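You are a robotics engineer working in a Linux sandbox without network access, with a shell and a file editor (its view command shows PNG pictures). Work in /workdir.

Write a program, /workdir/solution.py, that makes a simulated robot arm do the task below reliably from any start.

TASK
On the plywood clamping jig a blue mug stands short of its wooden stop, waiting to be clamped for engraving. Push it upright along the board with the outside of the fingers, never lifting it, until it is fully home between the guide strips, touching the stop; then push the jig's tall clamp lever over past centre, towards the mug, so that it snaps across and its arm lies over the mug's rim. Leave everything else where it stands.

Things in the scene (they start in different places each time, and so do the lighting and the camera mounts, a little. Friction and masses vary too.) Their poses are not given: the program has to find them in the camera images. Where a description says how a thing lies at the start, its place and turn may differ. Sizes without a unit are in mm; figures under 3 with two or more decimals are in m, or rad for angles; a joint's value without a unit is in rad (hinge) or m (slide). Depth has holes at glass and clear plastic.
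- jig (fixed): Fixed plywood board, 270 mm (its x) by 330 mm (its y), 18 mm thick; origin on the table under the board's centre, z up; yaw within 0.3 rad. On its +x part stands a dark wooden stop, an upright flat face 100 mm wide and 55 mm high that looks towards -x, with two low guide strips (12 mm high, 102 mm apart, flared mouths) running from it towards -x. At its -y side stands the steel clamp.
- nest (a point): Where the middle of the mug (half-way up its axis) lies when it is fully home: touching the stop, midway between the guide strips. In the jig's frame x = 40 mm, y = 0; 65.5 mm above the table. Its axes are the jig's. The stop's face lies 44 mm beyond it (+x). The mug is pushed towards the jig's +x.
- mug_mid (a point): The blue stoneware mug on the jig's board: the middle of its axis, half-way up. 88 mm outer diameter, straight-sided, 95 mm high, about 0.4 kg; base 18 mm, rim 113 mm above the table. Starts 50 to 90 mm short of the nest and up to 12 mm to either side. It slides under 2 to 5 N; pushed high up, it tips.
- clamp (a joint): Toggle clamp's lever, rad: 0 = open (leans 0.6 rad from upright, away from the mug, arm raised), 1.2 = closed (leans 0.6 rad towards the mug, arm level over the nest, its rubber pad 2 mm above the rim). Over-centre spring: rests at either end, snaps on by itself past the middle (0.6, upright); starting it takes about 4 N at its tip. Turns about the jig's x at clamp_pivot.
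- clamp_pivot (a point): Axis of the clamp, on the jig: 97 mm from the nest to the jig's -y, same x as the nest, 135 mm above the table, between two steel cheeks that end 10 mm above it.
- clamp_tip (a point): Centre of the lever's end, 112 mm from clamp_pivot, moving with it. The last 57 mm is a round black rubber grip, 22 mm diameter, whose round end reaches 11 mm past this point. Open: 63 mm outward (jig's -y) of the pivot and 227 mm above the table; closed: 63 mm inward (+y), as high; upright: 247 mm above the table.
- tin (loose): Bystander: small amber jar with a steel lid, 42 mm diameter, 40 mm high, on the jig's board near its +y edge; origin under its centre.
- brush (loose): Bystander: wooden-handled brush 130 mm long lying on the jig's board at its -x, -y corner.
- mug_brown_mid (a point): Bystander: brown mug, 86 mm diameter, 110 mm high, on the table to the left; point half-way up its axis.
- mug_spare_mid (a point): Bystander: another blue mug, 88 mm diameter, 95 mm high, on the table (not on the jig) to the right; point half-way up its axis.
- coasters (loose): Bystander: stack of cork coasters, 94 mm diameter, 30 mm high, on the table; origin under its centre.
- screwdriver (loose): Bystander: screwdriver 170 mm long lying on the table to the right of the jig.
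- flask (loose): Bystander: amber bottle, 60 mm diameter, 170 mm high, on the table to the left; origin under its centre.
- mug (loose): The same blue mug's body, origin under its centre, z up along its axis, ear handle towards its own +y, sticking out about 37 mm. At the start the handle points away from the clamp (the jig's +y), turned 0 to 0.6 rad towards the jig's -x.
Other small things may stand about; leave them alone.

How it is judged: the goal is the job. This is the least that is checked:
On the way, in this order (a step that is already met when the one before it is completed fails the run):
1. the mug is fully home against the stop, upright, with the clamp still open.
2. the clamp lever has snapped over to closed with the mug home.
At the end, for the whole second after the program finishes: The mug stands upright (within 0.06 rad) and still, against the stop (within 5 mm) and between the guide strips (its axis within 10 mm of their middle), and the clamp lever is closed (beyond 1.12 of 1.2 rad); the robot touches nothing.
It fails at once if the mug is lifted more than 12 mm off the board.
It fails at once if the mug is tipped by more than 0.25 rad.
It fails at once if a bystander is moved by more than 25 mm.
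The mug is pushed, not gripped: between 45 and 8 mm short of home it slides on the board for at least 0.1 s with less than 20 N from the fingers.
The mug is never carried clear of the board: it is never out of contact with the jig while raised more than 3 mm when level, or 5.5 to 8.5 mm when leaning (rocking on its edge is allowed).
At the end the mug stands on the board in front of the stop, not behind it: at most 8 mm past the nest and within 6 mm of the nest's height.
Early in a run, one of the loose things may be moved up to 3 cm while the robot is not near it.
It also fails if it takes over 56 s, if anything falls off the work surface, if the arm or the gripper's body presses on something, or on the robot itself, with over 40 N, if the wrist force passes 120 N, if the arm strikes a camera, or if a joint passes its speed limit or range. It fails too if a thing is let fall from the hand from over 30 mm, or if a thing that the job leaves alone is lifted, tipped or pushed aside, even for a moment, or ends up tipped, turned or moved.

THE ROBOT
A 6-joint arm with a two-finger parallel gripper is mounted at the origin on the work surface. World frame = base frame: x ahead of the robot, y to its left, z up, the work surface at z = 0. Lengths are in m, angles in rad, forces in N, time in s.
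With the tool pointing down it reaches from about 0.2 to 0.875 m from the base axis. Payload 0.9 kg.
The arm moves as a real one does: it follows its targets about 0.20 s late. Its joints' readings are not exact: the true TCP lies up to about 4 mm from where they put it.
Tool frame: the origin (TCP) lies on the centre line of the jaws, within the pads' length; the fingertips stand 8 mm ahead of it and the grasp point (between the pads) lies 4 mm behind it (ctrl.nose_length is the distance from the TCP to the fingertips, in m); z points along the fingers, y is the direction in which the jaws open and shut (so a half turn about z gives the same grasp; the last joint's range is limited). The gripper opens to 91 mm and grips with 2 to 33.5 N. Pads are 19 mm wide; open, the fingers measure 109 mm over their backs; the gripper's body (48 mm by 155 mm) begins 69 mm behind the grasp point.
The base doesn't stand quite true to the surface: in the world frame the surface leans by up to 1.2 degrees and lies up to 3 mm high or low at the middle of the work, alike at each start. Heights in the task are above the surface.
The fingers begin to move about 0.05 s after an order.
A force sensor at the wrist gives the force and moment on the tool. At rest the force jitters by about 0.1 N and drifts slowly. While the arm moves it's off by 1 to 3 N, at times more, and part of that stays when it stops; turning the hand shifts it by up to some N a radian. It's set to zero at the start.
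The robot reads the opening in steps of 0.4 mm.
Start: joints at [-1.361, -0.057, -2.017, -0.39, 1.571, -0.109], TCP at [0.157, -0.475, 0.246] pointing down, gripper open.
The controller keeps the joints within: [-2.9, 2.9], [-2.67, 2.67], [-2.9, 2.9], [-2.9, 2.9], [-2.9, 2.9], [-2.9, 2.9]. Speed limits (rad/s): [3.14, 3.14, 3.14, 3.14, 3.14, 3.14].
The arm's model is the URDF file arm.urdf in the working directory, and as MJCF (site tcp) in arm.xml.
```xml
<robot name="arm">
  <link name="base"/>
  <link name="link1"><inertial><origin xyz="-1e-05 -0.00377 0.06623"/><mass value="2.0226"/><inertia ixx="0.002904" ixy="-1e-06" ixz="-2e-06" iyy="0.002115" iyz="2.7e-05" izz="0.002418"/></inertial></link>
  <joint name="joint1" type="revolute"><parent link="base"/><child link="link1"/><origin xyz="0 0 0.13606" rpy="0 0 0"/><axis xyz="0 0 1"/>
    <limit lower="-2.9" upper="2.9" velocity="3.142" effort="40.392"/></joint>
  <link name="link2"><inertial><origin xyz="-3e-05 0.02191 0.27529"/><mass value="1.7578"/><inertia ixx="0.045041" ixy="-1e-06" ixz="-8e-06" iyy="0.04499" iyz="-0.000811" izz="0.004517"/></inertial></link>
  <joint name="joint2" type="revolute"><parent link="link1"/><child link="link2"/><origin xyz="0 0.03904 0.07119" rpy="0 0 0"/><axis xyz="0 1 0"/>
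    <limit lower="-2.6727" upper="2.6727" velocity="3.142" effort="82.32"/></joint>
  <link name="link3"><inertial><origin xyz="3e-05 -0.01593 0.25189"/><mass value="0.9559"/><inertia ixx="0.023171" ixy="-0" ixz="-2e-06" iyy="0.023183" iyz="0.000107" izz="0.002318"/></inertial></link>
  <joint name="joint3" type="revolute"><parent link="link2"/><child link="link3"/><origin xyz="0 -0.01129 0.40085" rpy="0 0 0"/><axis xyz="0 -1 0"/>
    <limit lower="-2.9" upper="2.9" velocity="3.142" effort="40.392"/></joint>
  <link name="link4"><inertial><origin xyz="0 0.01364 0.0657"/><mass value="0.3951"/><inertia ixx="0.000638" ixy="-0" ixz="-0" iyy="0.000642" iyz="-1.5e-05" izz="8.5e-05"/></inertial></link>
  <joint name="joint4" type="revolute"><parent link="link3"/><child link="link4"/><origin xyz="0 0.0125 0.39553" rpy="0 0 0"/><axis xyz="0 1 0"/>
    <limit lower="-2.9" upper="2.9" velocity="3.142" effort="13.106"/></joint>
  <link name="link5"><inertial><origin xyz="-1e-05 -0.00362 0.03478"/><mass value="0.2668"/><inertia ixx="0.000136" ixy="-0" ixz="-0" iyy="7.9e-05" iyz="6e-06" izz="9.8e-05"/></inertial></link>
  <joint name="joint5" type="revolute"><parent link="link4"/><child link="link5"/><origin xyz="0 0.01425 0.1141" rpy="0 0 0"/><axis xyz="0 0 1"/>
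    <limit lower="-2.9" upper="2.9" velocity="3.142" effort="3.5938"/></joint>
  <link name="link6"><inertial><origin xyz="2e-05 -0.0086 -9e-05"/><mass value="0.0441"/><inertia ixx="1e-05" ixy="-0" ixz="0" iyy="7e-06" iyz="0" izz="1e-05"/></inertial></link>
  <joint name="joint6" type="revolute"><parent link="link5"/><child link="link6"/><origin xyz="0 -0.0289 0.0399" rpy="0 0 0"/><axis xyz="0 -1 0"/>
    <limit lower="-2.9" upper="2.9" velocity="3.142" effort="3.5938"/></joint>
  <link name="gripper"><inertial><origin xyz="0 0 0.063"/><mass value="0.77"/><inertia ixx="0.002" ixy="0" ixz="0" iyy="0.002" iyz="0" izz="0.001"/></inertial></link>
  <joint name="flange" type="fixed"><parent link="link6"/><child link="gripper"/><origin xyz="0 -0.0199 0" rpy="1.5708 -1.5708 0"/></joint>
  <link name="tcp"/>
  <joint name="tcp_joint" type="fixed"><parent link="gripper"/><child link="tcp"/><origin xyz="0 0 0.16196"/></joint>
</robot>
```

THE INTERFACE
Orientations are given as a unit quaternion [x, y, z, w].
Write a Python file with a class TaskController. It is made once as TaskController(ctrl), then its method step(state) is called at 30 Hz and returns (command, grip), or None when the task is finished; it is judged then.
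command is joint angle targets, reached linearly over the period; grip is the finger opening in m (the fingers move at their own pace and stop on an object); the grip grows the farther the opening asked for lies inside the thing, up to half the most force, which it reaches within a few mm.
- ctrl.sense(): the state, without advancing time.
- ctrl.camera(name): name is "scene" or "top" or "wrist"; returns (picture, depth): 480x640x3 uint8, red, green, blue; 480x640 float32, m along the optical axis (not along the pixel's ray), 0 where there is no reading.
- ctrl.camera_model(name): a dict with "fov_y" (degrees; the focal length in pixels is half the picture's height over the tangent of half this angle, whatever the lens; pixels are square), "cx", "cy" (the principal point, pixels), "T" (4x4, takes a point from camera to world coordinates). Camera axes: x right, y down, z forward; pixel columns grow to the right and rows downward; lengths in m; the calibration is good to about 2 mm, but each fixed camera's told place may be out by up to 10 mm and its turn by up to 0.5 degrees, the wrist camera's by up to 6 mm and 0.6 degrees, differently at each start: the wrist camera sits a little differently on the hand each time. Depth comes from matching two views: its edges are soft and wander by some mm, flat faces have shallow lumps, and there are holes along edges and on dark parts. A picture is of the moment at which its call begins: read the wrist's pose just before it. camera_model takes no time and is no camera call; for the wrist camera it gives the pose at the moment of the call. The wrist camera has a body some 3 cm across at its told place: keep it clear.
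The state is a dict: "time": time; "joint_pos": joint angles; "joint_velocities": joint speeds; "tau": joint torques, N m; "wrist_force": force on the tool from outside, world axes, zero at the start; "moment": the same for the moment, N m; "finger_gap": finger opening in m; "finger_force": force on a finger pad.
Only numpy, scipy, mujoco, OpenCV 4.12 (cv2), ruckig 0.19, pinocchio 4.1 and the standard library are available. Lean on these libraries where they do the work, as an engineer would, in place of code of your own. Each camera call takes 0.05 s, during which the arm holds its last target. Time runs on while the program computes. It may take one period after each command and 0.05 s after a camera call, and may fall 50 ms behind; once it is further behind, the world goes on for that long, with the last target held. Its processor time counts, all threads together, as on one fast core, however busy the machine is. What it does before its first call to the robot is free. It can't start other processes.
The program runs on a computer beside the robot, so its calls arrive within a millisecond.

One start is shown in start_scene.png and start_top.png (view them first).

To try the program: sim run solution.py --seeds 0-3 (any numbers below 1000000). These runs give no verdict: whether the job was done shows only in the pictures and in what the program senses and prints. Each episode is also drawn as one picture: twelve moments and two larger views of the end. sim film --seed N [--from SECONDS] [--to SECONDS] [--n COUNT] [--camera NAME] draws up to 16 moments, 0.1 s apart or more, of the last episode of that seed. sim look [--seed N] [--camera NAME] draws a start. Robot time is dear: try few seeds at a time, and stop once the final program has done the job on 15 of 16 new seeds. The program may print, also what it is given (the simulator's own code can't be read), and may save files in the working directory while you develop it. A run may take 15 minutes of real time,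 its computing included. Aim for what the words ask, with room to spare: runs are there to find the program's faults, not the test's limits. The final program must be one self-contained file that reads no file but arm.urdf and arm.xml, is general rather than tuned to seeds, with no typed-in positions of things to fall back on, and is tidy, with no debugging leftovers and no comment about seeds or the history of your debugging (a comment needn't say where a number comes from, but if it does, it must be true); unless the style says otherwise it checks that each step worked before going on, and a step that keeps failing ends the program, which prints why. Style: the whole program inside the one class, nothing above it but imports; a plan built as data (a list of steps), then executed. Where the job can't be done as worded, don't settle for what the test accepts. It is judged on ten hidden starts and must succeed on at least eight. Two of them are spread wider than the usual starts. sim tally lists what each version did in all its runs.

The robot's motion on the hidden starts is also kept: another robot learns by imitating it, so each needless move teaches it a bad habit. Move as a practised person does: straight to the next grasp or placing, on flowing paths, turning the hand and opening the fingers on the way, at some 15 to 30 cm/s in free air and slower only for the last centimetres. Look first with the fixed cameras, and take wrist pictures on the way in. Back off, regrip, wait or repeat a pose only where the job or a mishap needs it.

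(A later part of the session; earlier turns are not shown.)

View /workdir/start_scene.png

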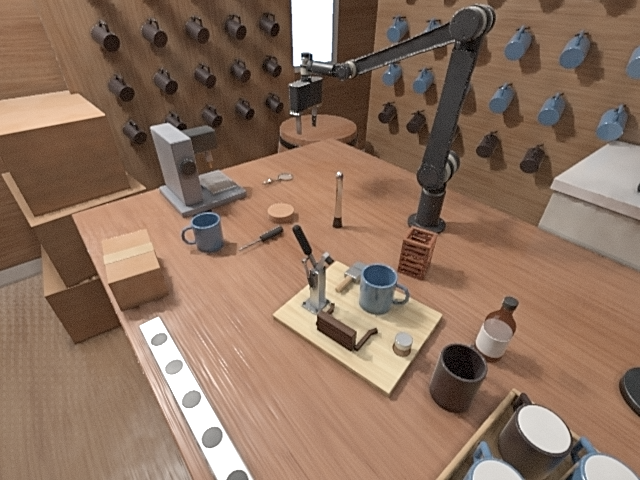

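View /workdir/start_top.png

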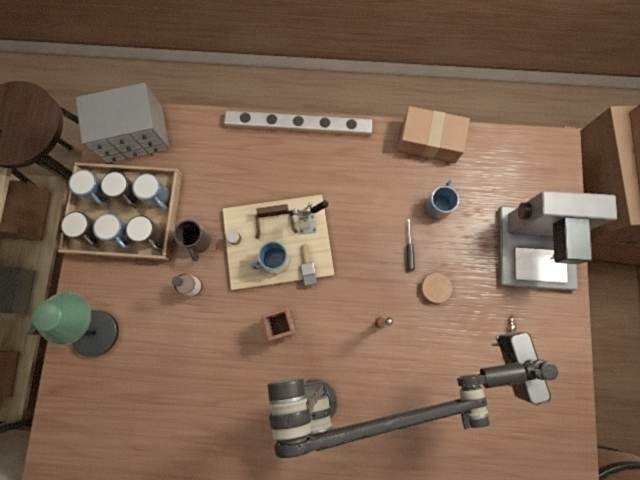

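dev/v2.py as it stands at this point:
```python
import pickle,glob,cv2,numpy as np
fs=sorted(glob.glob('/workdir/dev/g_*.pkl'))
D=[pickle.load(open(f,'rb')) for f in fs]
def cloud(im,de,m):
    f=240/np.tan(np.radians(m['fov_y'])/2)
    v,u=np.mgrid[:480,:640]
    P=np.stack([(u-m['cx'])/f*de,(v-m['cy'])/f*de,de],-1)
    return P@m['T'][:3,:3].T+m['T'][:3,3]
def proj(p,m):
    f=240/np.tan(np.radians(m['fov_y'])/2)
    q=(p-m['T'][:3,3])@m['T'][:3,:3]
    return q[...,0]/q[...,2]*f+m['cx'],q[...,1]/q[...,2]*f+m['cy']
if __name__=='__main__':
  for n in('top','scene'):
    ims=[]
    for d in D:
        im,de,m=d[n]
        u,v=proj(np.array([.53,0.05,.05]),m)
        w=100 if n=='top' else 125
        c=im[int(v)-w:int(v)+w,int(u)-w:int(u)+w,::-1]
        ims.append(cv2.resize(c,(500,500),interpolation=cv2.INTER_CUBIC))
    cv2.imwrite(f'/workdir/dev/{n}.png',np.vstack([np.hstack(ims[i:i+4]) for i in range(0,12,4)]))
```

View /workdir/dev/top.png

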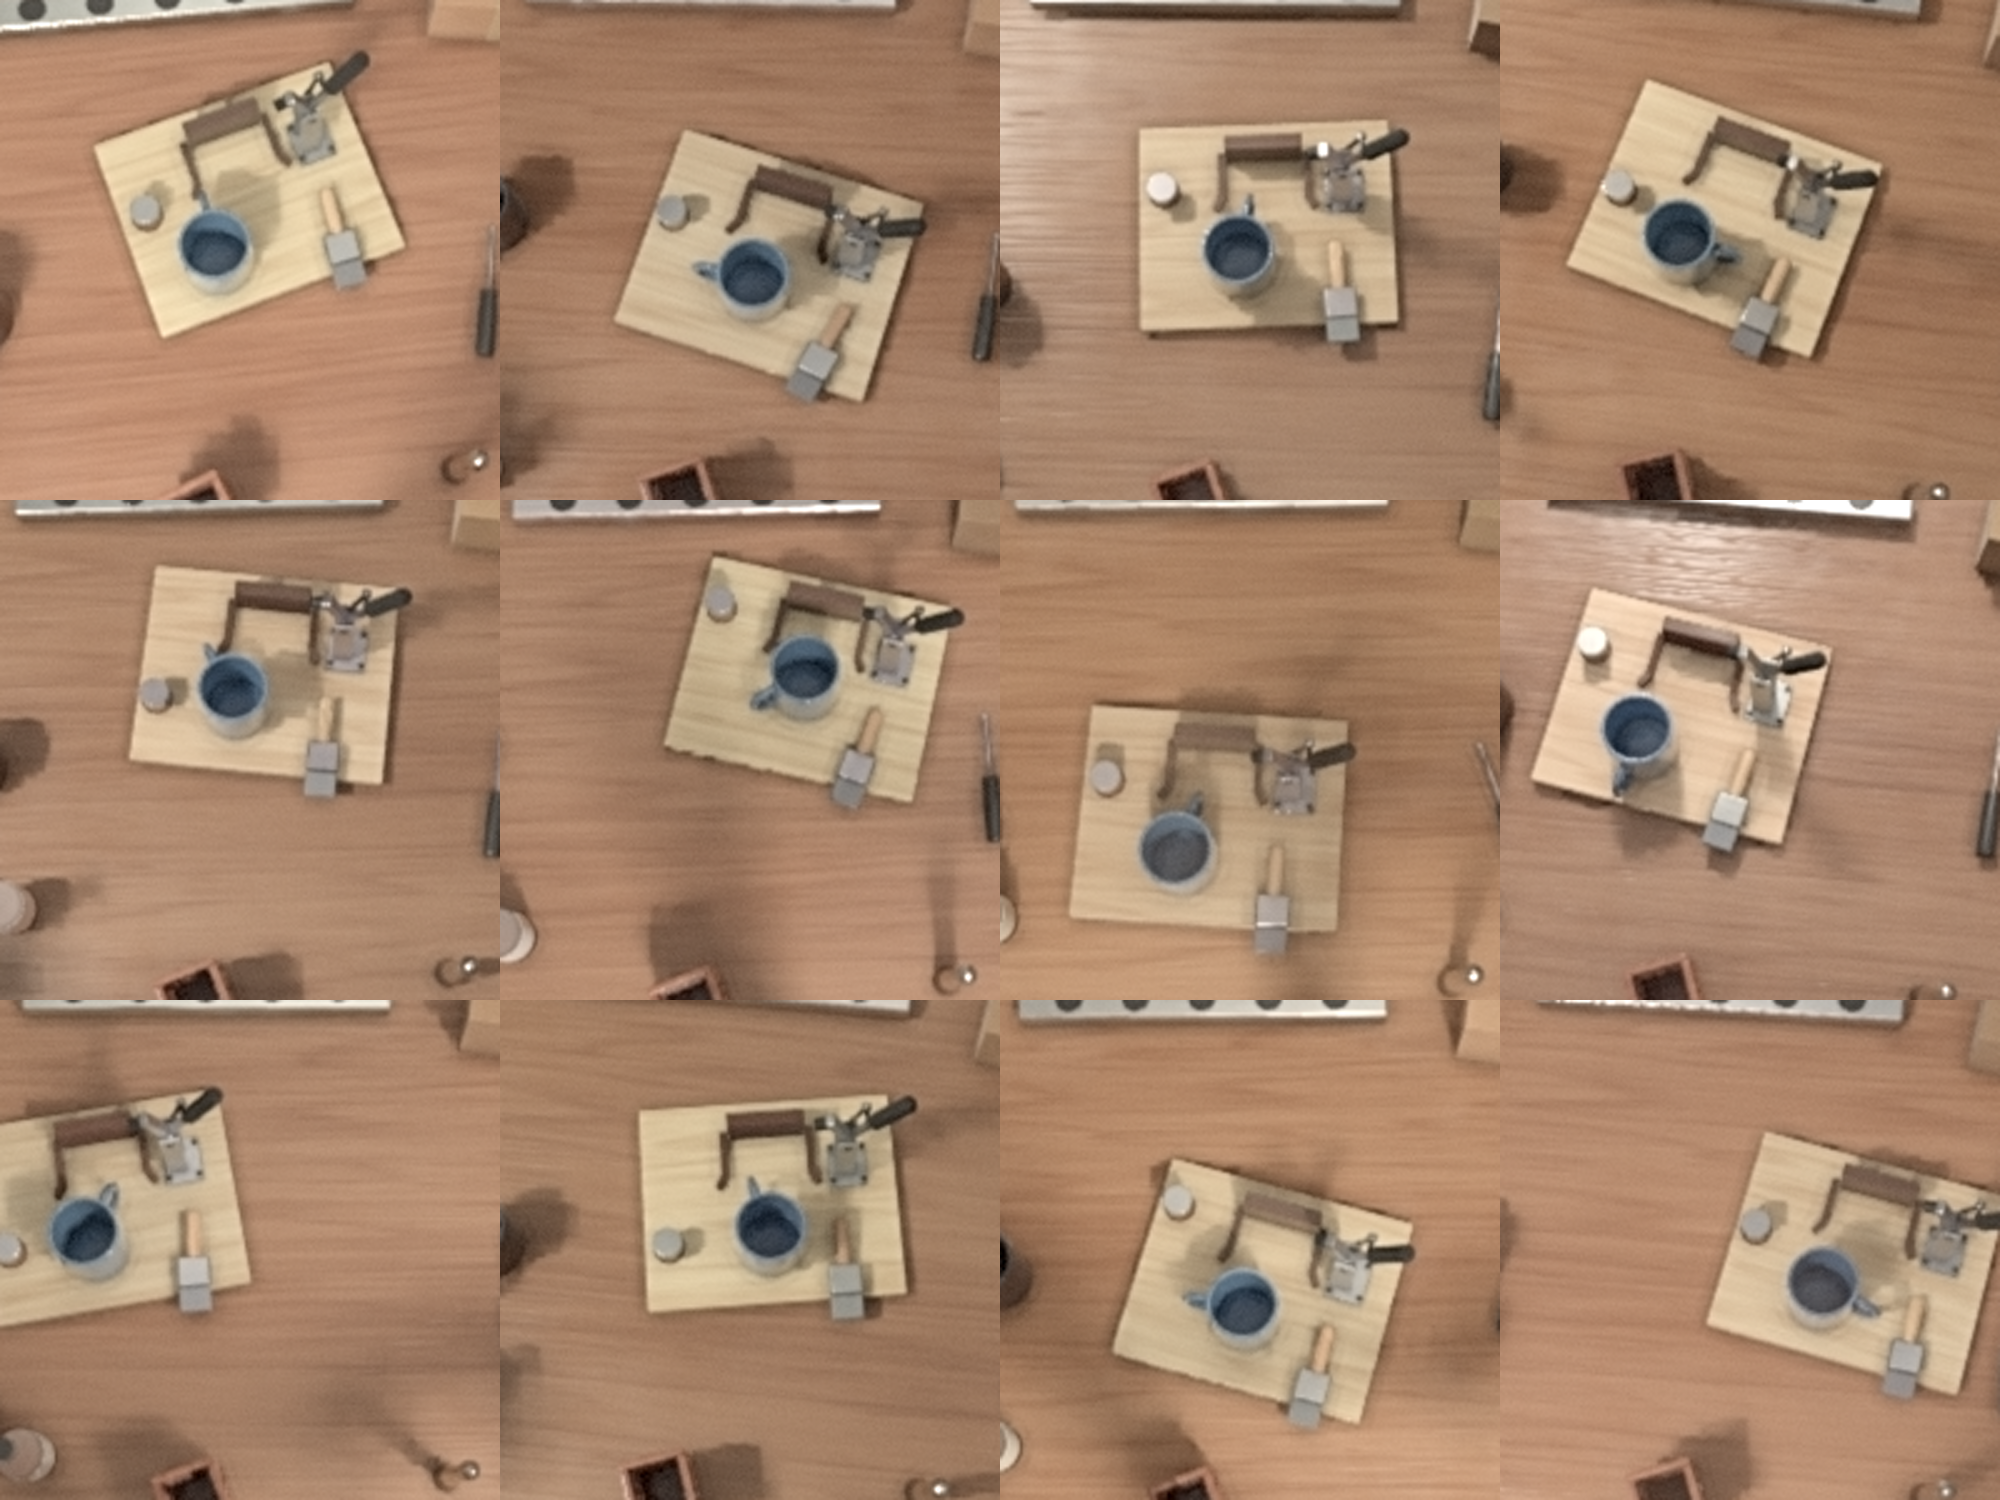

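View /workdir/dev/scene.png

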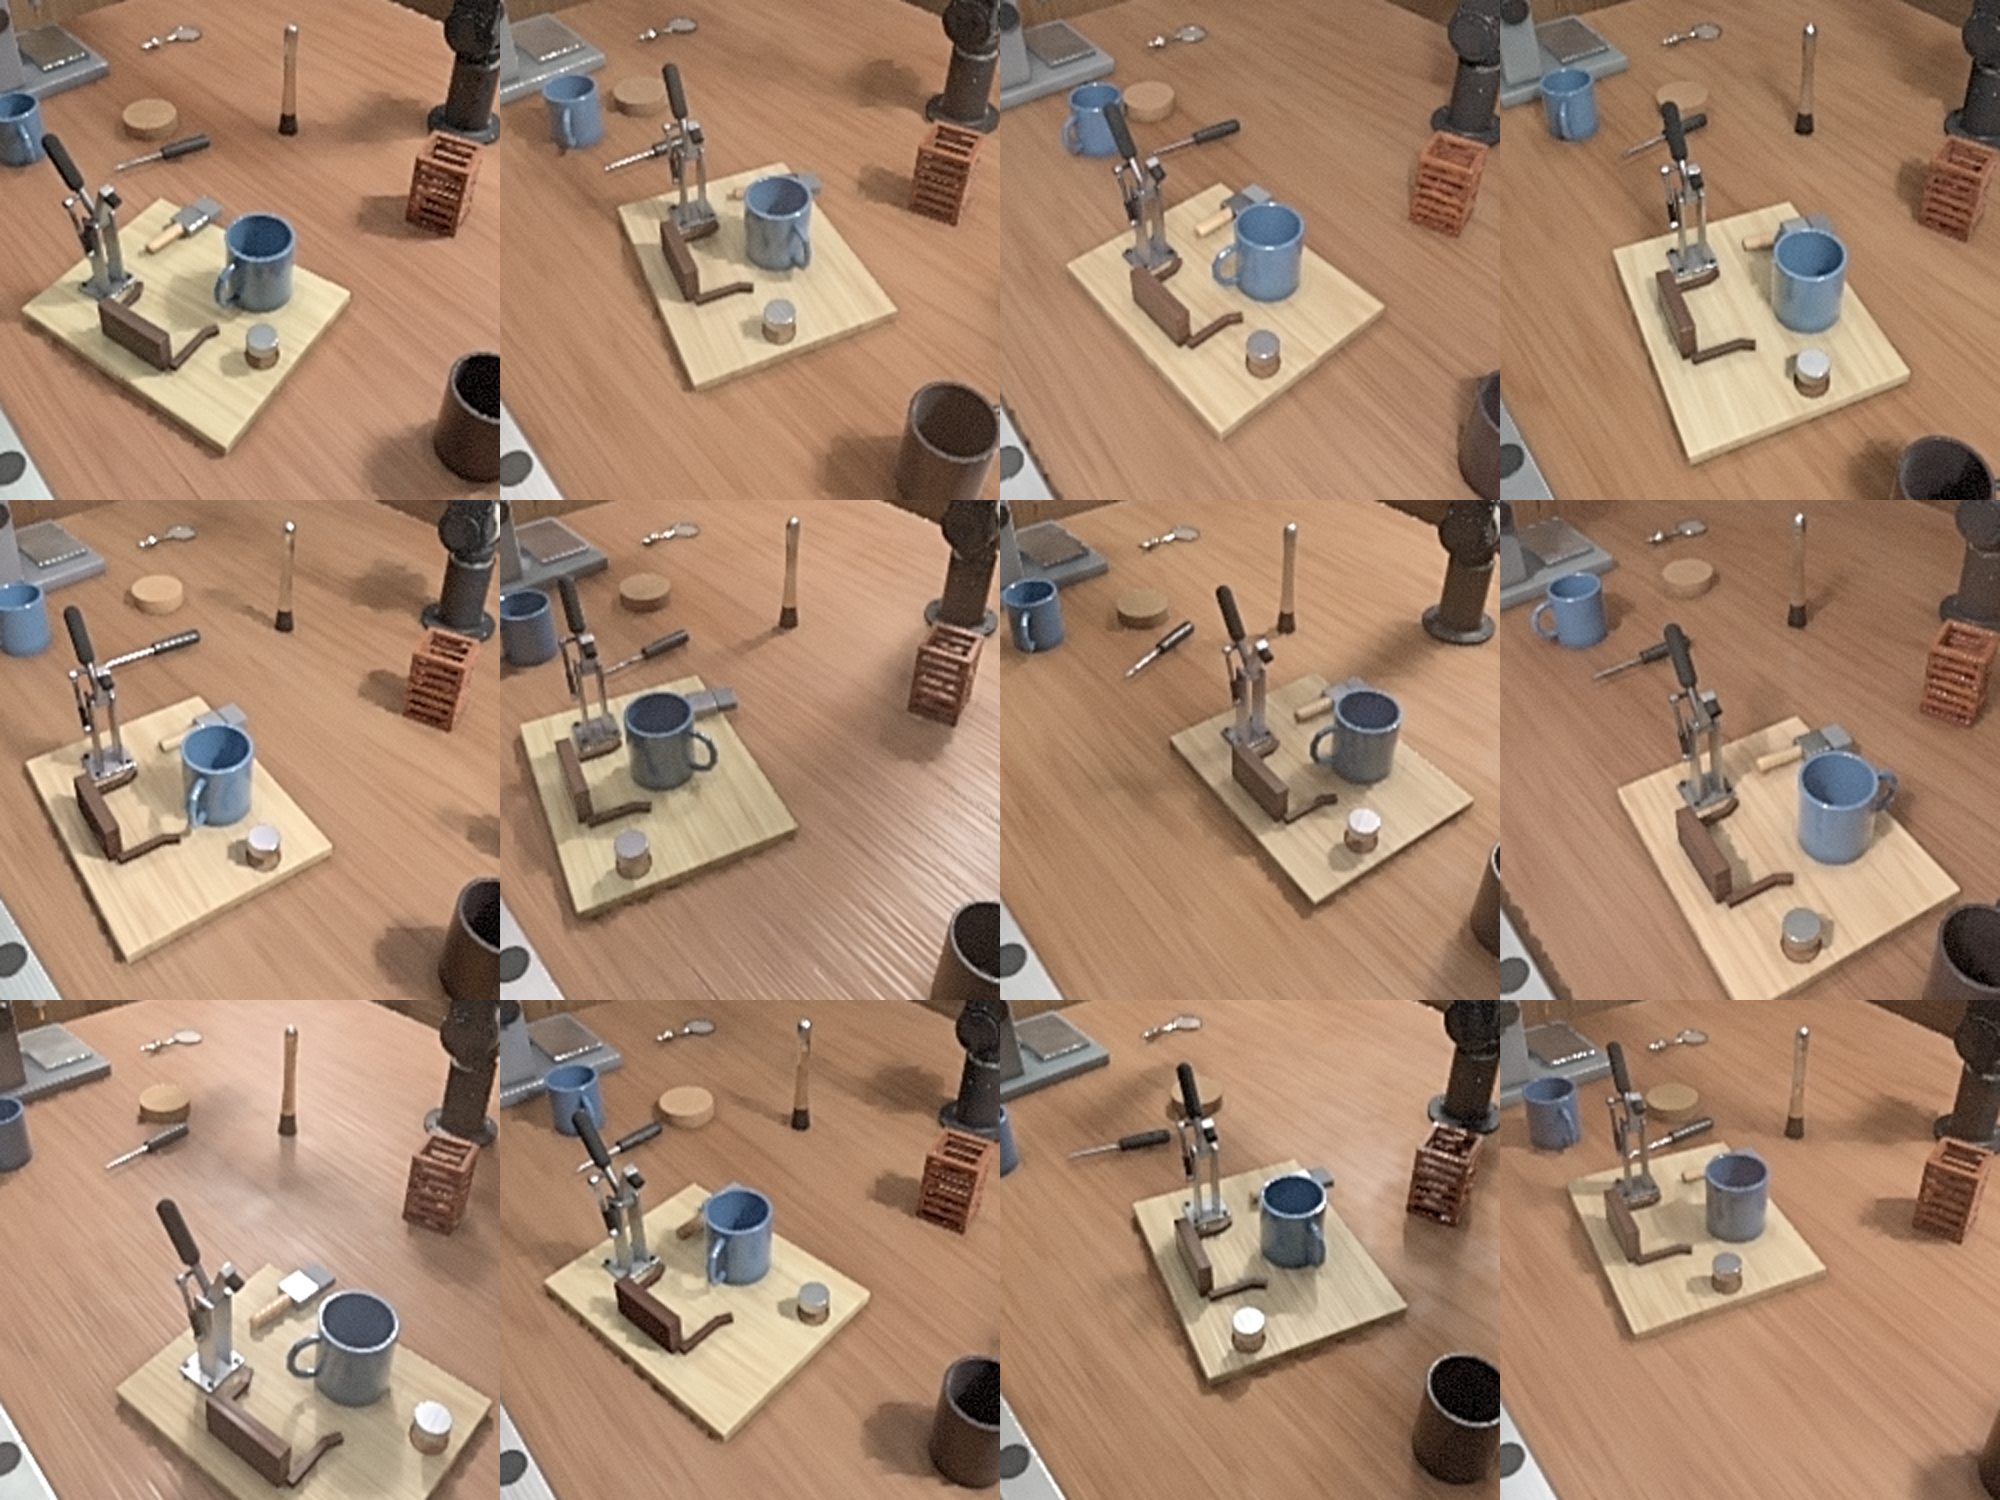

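```bash
cd /workdir; cat > dev/v3.py <<'E'
import sys; sys.path.insert(0,'/workdir/dev')
from v2 import *
import mujoco
np.set_printoptions(precision=4,suppress=True)
M=mujoco.MjModel.from_xml_path('/workdir/arm.xml');dd=mujoco.MjData(M)
d=D[0]; dd.qpos[:]=d['state']['joint_pos']; mujoco.mj_kinematics(M,dd)
T=np.eye(4);T[:3,:3]=dd.site_xmat[0].reshape(3,3);T[:3,3]=dd.site_xpos[0]
print(T); print(np.linalg.inv(T)@d['wrist'][2]['T'])
ims=[]
for k,d in enumerate(D):
    out=[]
    for n in('top','scene'):
        P=cloud(*d[n]); ok=d[n][1]>0; p=P[ok]
        q=p[(p[:,0]>.1)&(p[:,0]<.75)&(abs(p[:,1])<.45)&(abs(p[:,2])<.05)]
        A=np.c_[q[:,:2],np.ones(len(q))]; c=np.array([0,0,np.median(q[:,2])])
        for t in(.015,.008,.005,.004):
            i=abs(A@c-q[:,2])<t; c=np.linalg.lstsq(A[i],q[i,2],rcond=None)[0]
        h=P[...,2]-P[...,:2]@c[:2]-c[2]
        s=(p[:,0]>.1)&(p[:,0]<.35)&(p[:,1]<-.1)&(p[:,1]>-.3)&(p[:,2]<.3)
        print(k,n,c,c@[.5,0,1],np.std((A@c-q[:,2])[i]),p[s][np.argmax(p[s][:,2])])
        if k<4:
            u,v=proj(np.array([.53,0.05,.05]),d[n][2]); w=100 if n=='top' else 125
            col=cv2.applyColorMap(np.clip((h+.01)/.13*255,0,255).astype('u1'),cv2.COLORMAP_TURBO); col[~ok]=0
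            out.append(cv2.resize(col[int(v)-w:int(v)+w,int(u)-w:int(u)+w],(500,500),interpolation=cv2.INTER_NEAREST))
    if out: ims.append(np.vstack(out))
cv2.imwrite('/workdir/dev/d.png',np.hstack(ims))
for d in D:
    P=cloud(*d['wrist']); ok=(d['wrist'][1]>0)&(d['wrist'][1]<.2)
    p=(P[ok]-T[:3,3])@T[:3,:3]
    s=''
    for sg in(1,-1):
        q=p[(p[:,1]*sg>0)&(p[:,2]>-.02)&(p[:,2]<0)]
        s+=f"{np.percentile(q,[3,97],axis=0)[:,:2].T.ravel()*1000} "
    print(s, d['wrist'][1][ok].min())
E
python3 dev/v3.py
```

View /workdir/dev/d.png

```text
[[ 0.3149 -0.9491  0.0006  0.1575]
 [-0.9491 -0.3148  0.0078 -0.4731]
 [-0.0072 -0.003  -1.      0.2436]
 [ 0.      0.      0.      1.    ]]
[[-0.     -0.9614 -0.2751  0.0739]
 [ 1.     -0.0002  0.0008  0.0167]
 [-0.0009 -0.2751  0.9614 -0.1409]
 [ 0.      0.      0.      1.    ]]
0 top [ 0.0063  0.0101 -0.0086] -0.00542264842966313 0.0021218986828820843 [ 0.2432 -0.1742  0.1989]
0 scene [ 0.0093  0.0064 -0.0123] -0.007614584811249677 0.0016510581312018063 [ 0.2621 -0.1852  0.1848]
1 top [0.0022 0.0027 0.0048] 0.005931376456634577 0.002125882550460228 [ 0.2293 -0.2964  0.0172]
1 scene [0.0041 0.0094 0.0024] 0.004428126013488291 0.0016466450668753054 [ 0.3459 -0.1002  0.0147]
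2 top [ 0.0046 -0.0035  0.005 ] 0.007263571516341916 0.002130074215933822 [ 0.345  -0.26    0.0355]
2 scene [ 0.0086  0.001  -0.0061] -0.001797045715385969 0.001670303252445878 [ 0.3395 -0.2434  0.0231]
3 top [0.0086 0.0066 0.0044] 0.008738182710038778 0.002126214605165261 [ 0.2545 -0.1862  0.2083]
3 scene [ 0.0049  0.0105 -0.0083] -0.005883048058461078 0.0016824865770055475 [ 0.2458 -0.1815  0.1873]
4 top [ 0.0068  0.0036 -0.0061] -0.0026984283998600614 0.002133526392338477 [ 0.2455 -0.1846  0.2   ]
4 scene [ 0.0046 -0.0001  0.0012] 0.0035207140425849662 0.001662529459919077 [ 0.2548 -0.1914  0.1996]
5 top [ 0.0051  0.0042 -0.0138] -0.011223193280897485 0.002132826696494172 [ 0.2375 -0.1849  0.1898]
5 scene [0.0013 0.0021 0.0073] 0.007909608073521252 0.0016475852488088616 [ 0.2468 -0.1801  0.202 ]
6 top [ 0.0093 -0.0018 -0.0036] 0.0010223197000279243 0.0021126119580580573 [ 0.2447 -0.1878  0.2091]
6 scene [ 0.01    0.0046 -0.0023] 0.002713504085150677 0.0016471338797433136 [ 0.2613 -0.1823  0.1987]
7 top [ 0.0135  0.0015 -0.0152] -0.00844637177617446 0.0021238256681379124 [ 0.2471 -0.1928  0.1918]
7 scene [ 0.0019  0.0061 -0.0012] -0.00018705463559241374 0.0016452895283575412 [ 0.2449 -0.1742  0.1999]
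8 top [0.0066 0.0016 0.0007] 0.003990691548822759 0.0021390216244747007 [ 0.2468 -0.1929  0.2109]
8 scene [ 0.0131 -0.0031 -0.006 ] 0.0005568275092709407 0.00168695948090794 [ 0.2572 -0.1832  0.196 ]
9 top [ 0.008   0.0012 -0.0022] 0.0017922214263320934 0.0021302377889457443 [ 0.2571 -0.1809  0.2059]
9 scene [ 0.0092  0.0087 -0.0082] -0.0035788900265546104 0.0016594098125761226 [ 0.2492 -0.1805  0.1907]
10 top [ 0.0022  0.0041 -0.0047] -0.003595873430011694 0.002139313953915983 [ 0.3201 -0.2939  0.0287]
10 scene [ 0.0033  0.001  -0.001 ] 0.0006201722749494235 0.001638794409030898 [ 0.3481 -0.2974  0.0286]
11 top [ 0.0034  0.0102 -0.0039] -0.0022308303522096187 0.0021364700796992647 [ 0.2428 -0.1797  0.2005]
11 scene [ 0.0098  0.0083 -0.0069] -0.0019472959131927332 0.001602013032698067 [ 0.2489 -0.1754  0.1937]
[-17.7829   7.3242  41.037   55.0112] [-12.6369   7.0441 -58.4712 -49.1004]  0.07857103
[-20.7809   6.3778  47.0433  59.9898] [-15.6697   5.8602 -55.6005 -43.4112]  0.07968349
[-18.2901   9.7291  45.3833  57.78  ] [-10.0156   9.6863 -56.0588 -45.1605]  0.075127445
[-18.9321   5.25    46.0414  56.7773] [-15.0452   5.43   -54.0721 -44.241 ]  0.08205602
[-11.5733  13.7467  46.6047  56.1596] [ -4.6377  13.9828 -52.0082 -43.659 ]  0.063465126
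[-11.9701  10.7736  45.1794  54.6973] [ -7.4442  10.0349 -55.069  -45.0481]  0.06821662
[-13.6412   9.2201  47.1916  56.1795] [-11.3136   9.0181 -54.2556 -43.7728]  0.07562965
[-16.8041   9.1468  43.3621  57.1581] [ -9.9124   8.749  -56.8484 -46.8543]  0.07259717
[-12.7249   7.9722  42.9713  51.9027] [-10.29     8.4061 -55.3571 -47.2256]  0.07787133
[-15.4921   9.7112  47.6428  58.5809] [-11.0841   9.5962 -54.4176 -42.72  ]  0.07616335
[-18.6249   4.8072  46.4536  56.4705] [-15.1745   4.9237 -55.2838 -43.5409]  0.08212649
[-18.3291   5.9958  41.5803  52.179 ] [-12.9808   5.6622 -58.9507 -49.0119]  0.080432095
```

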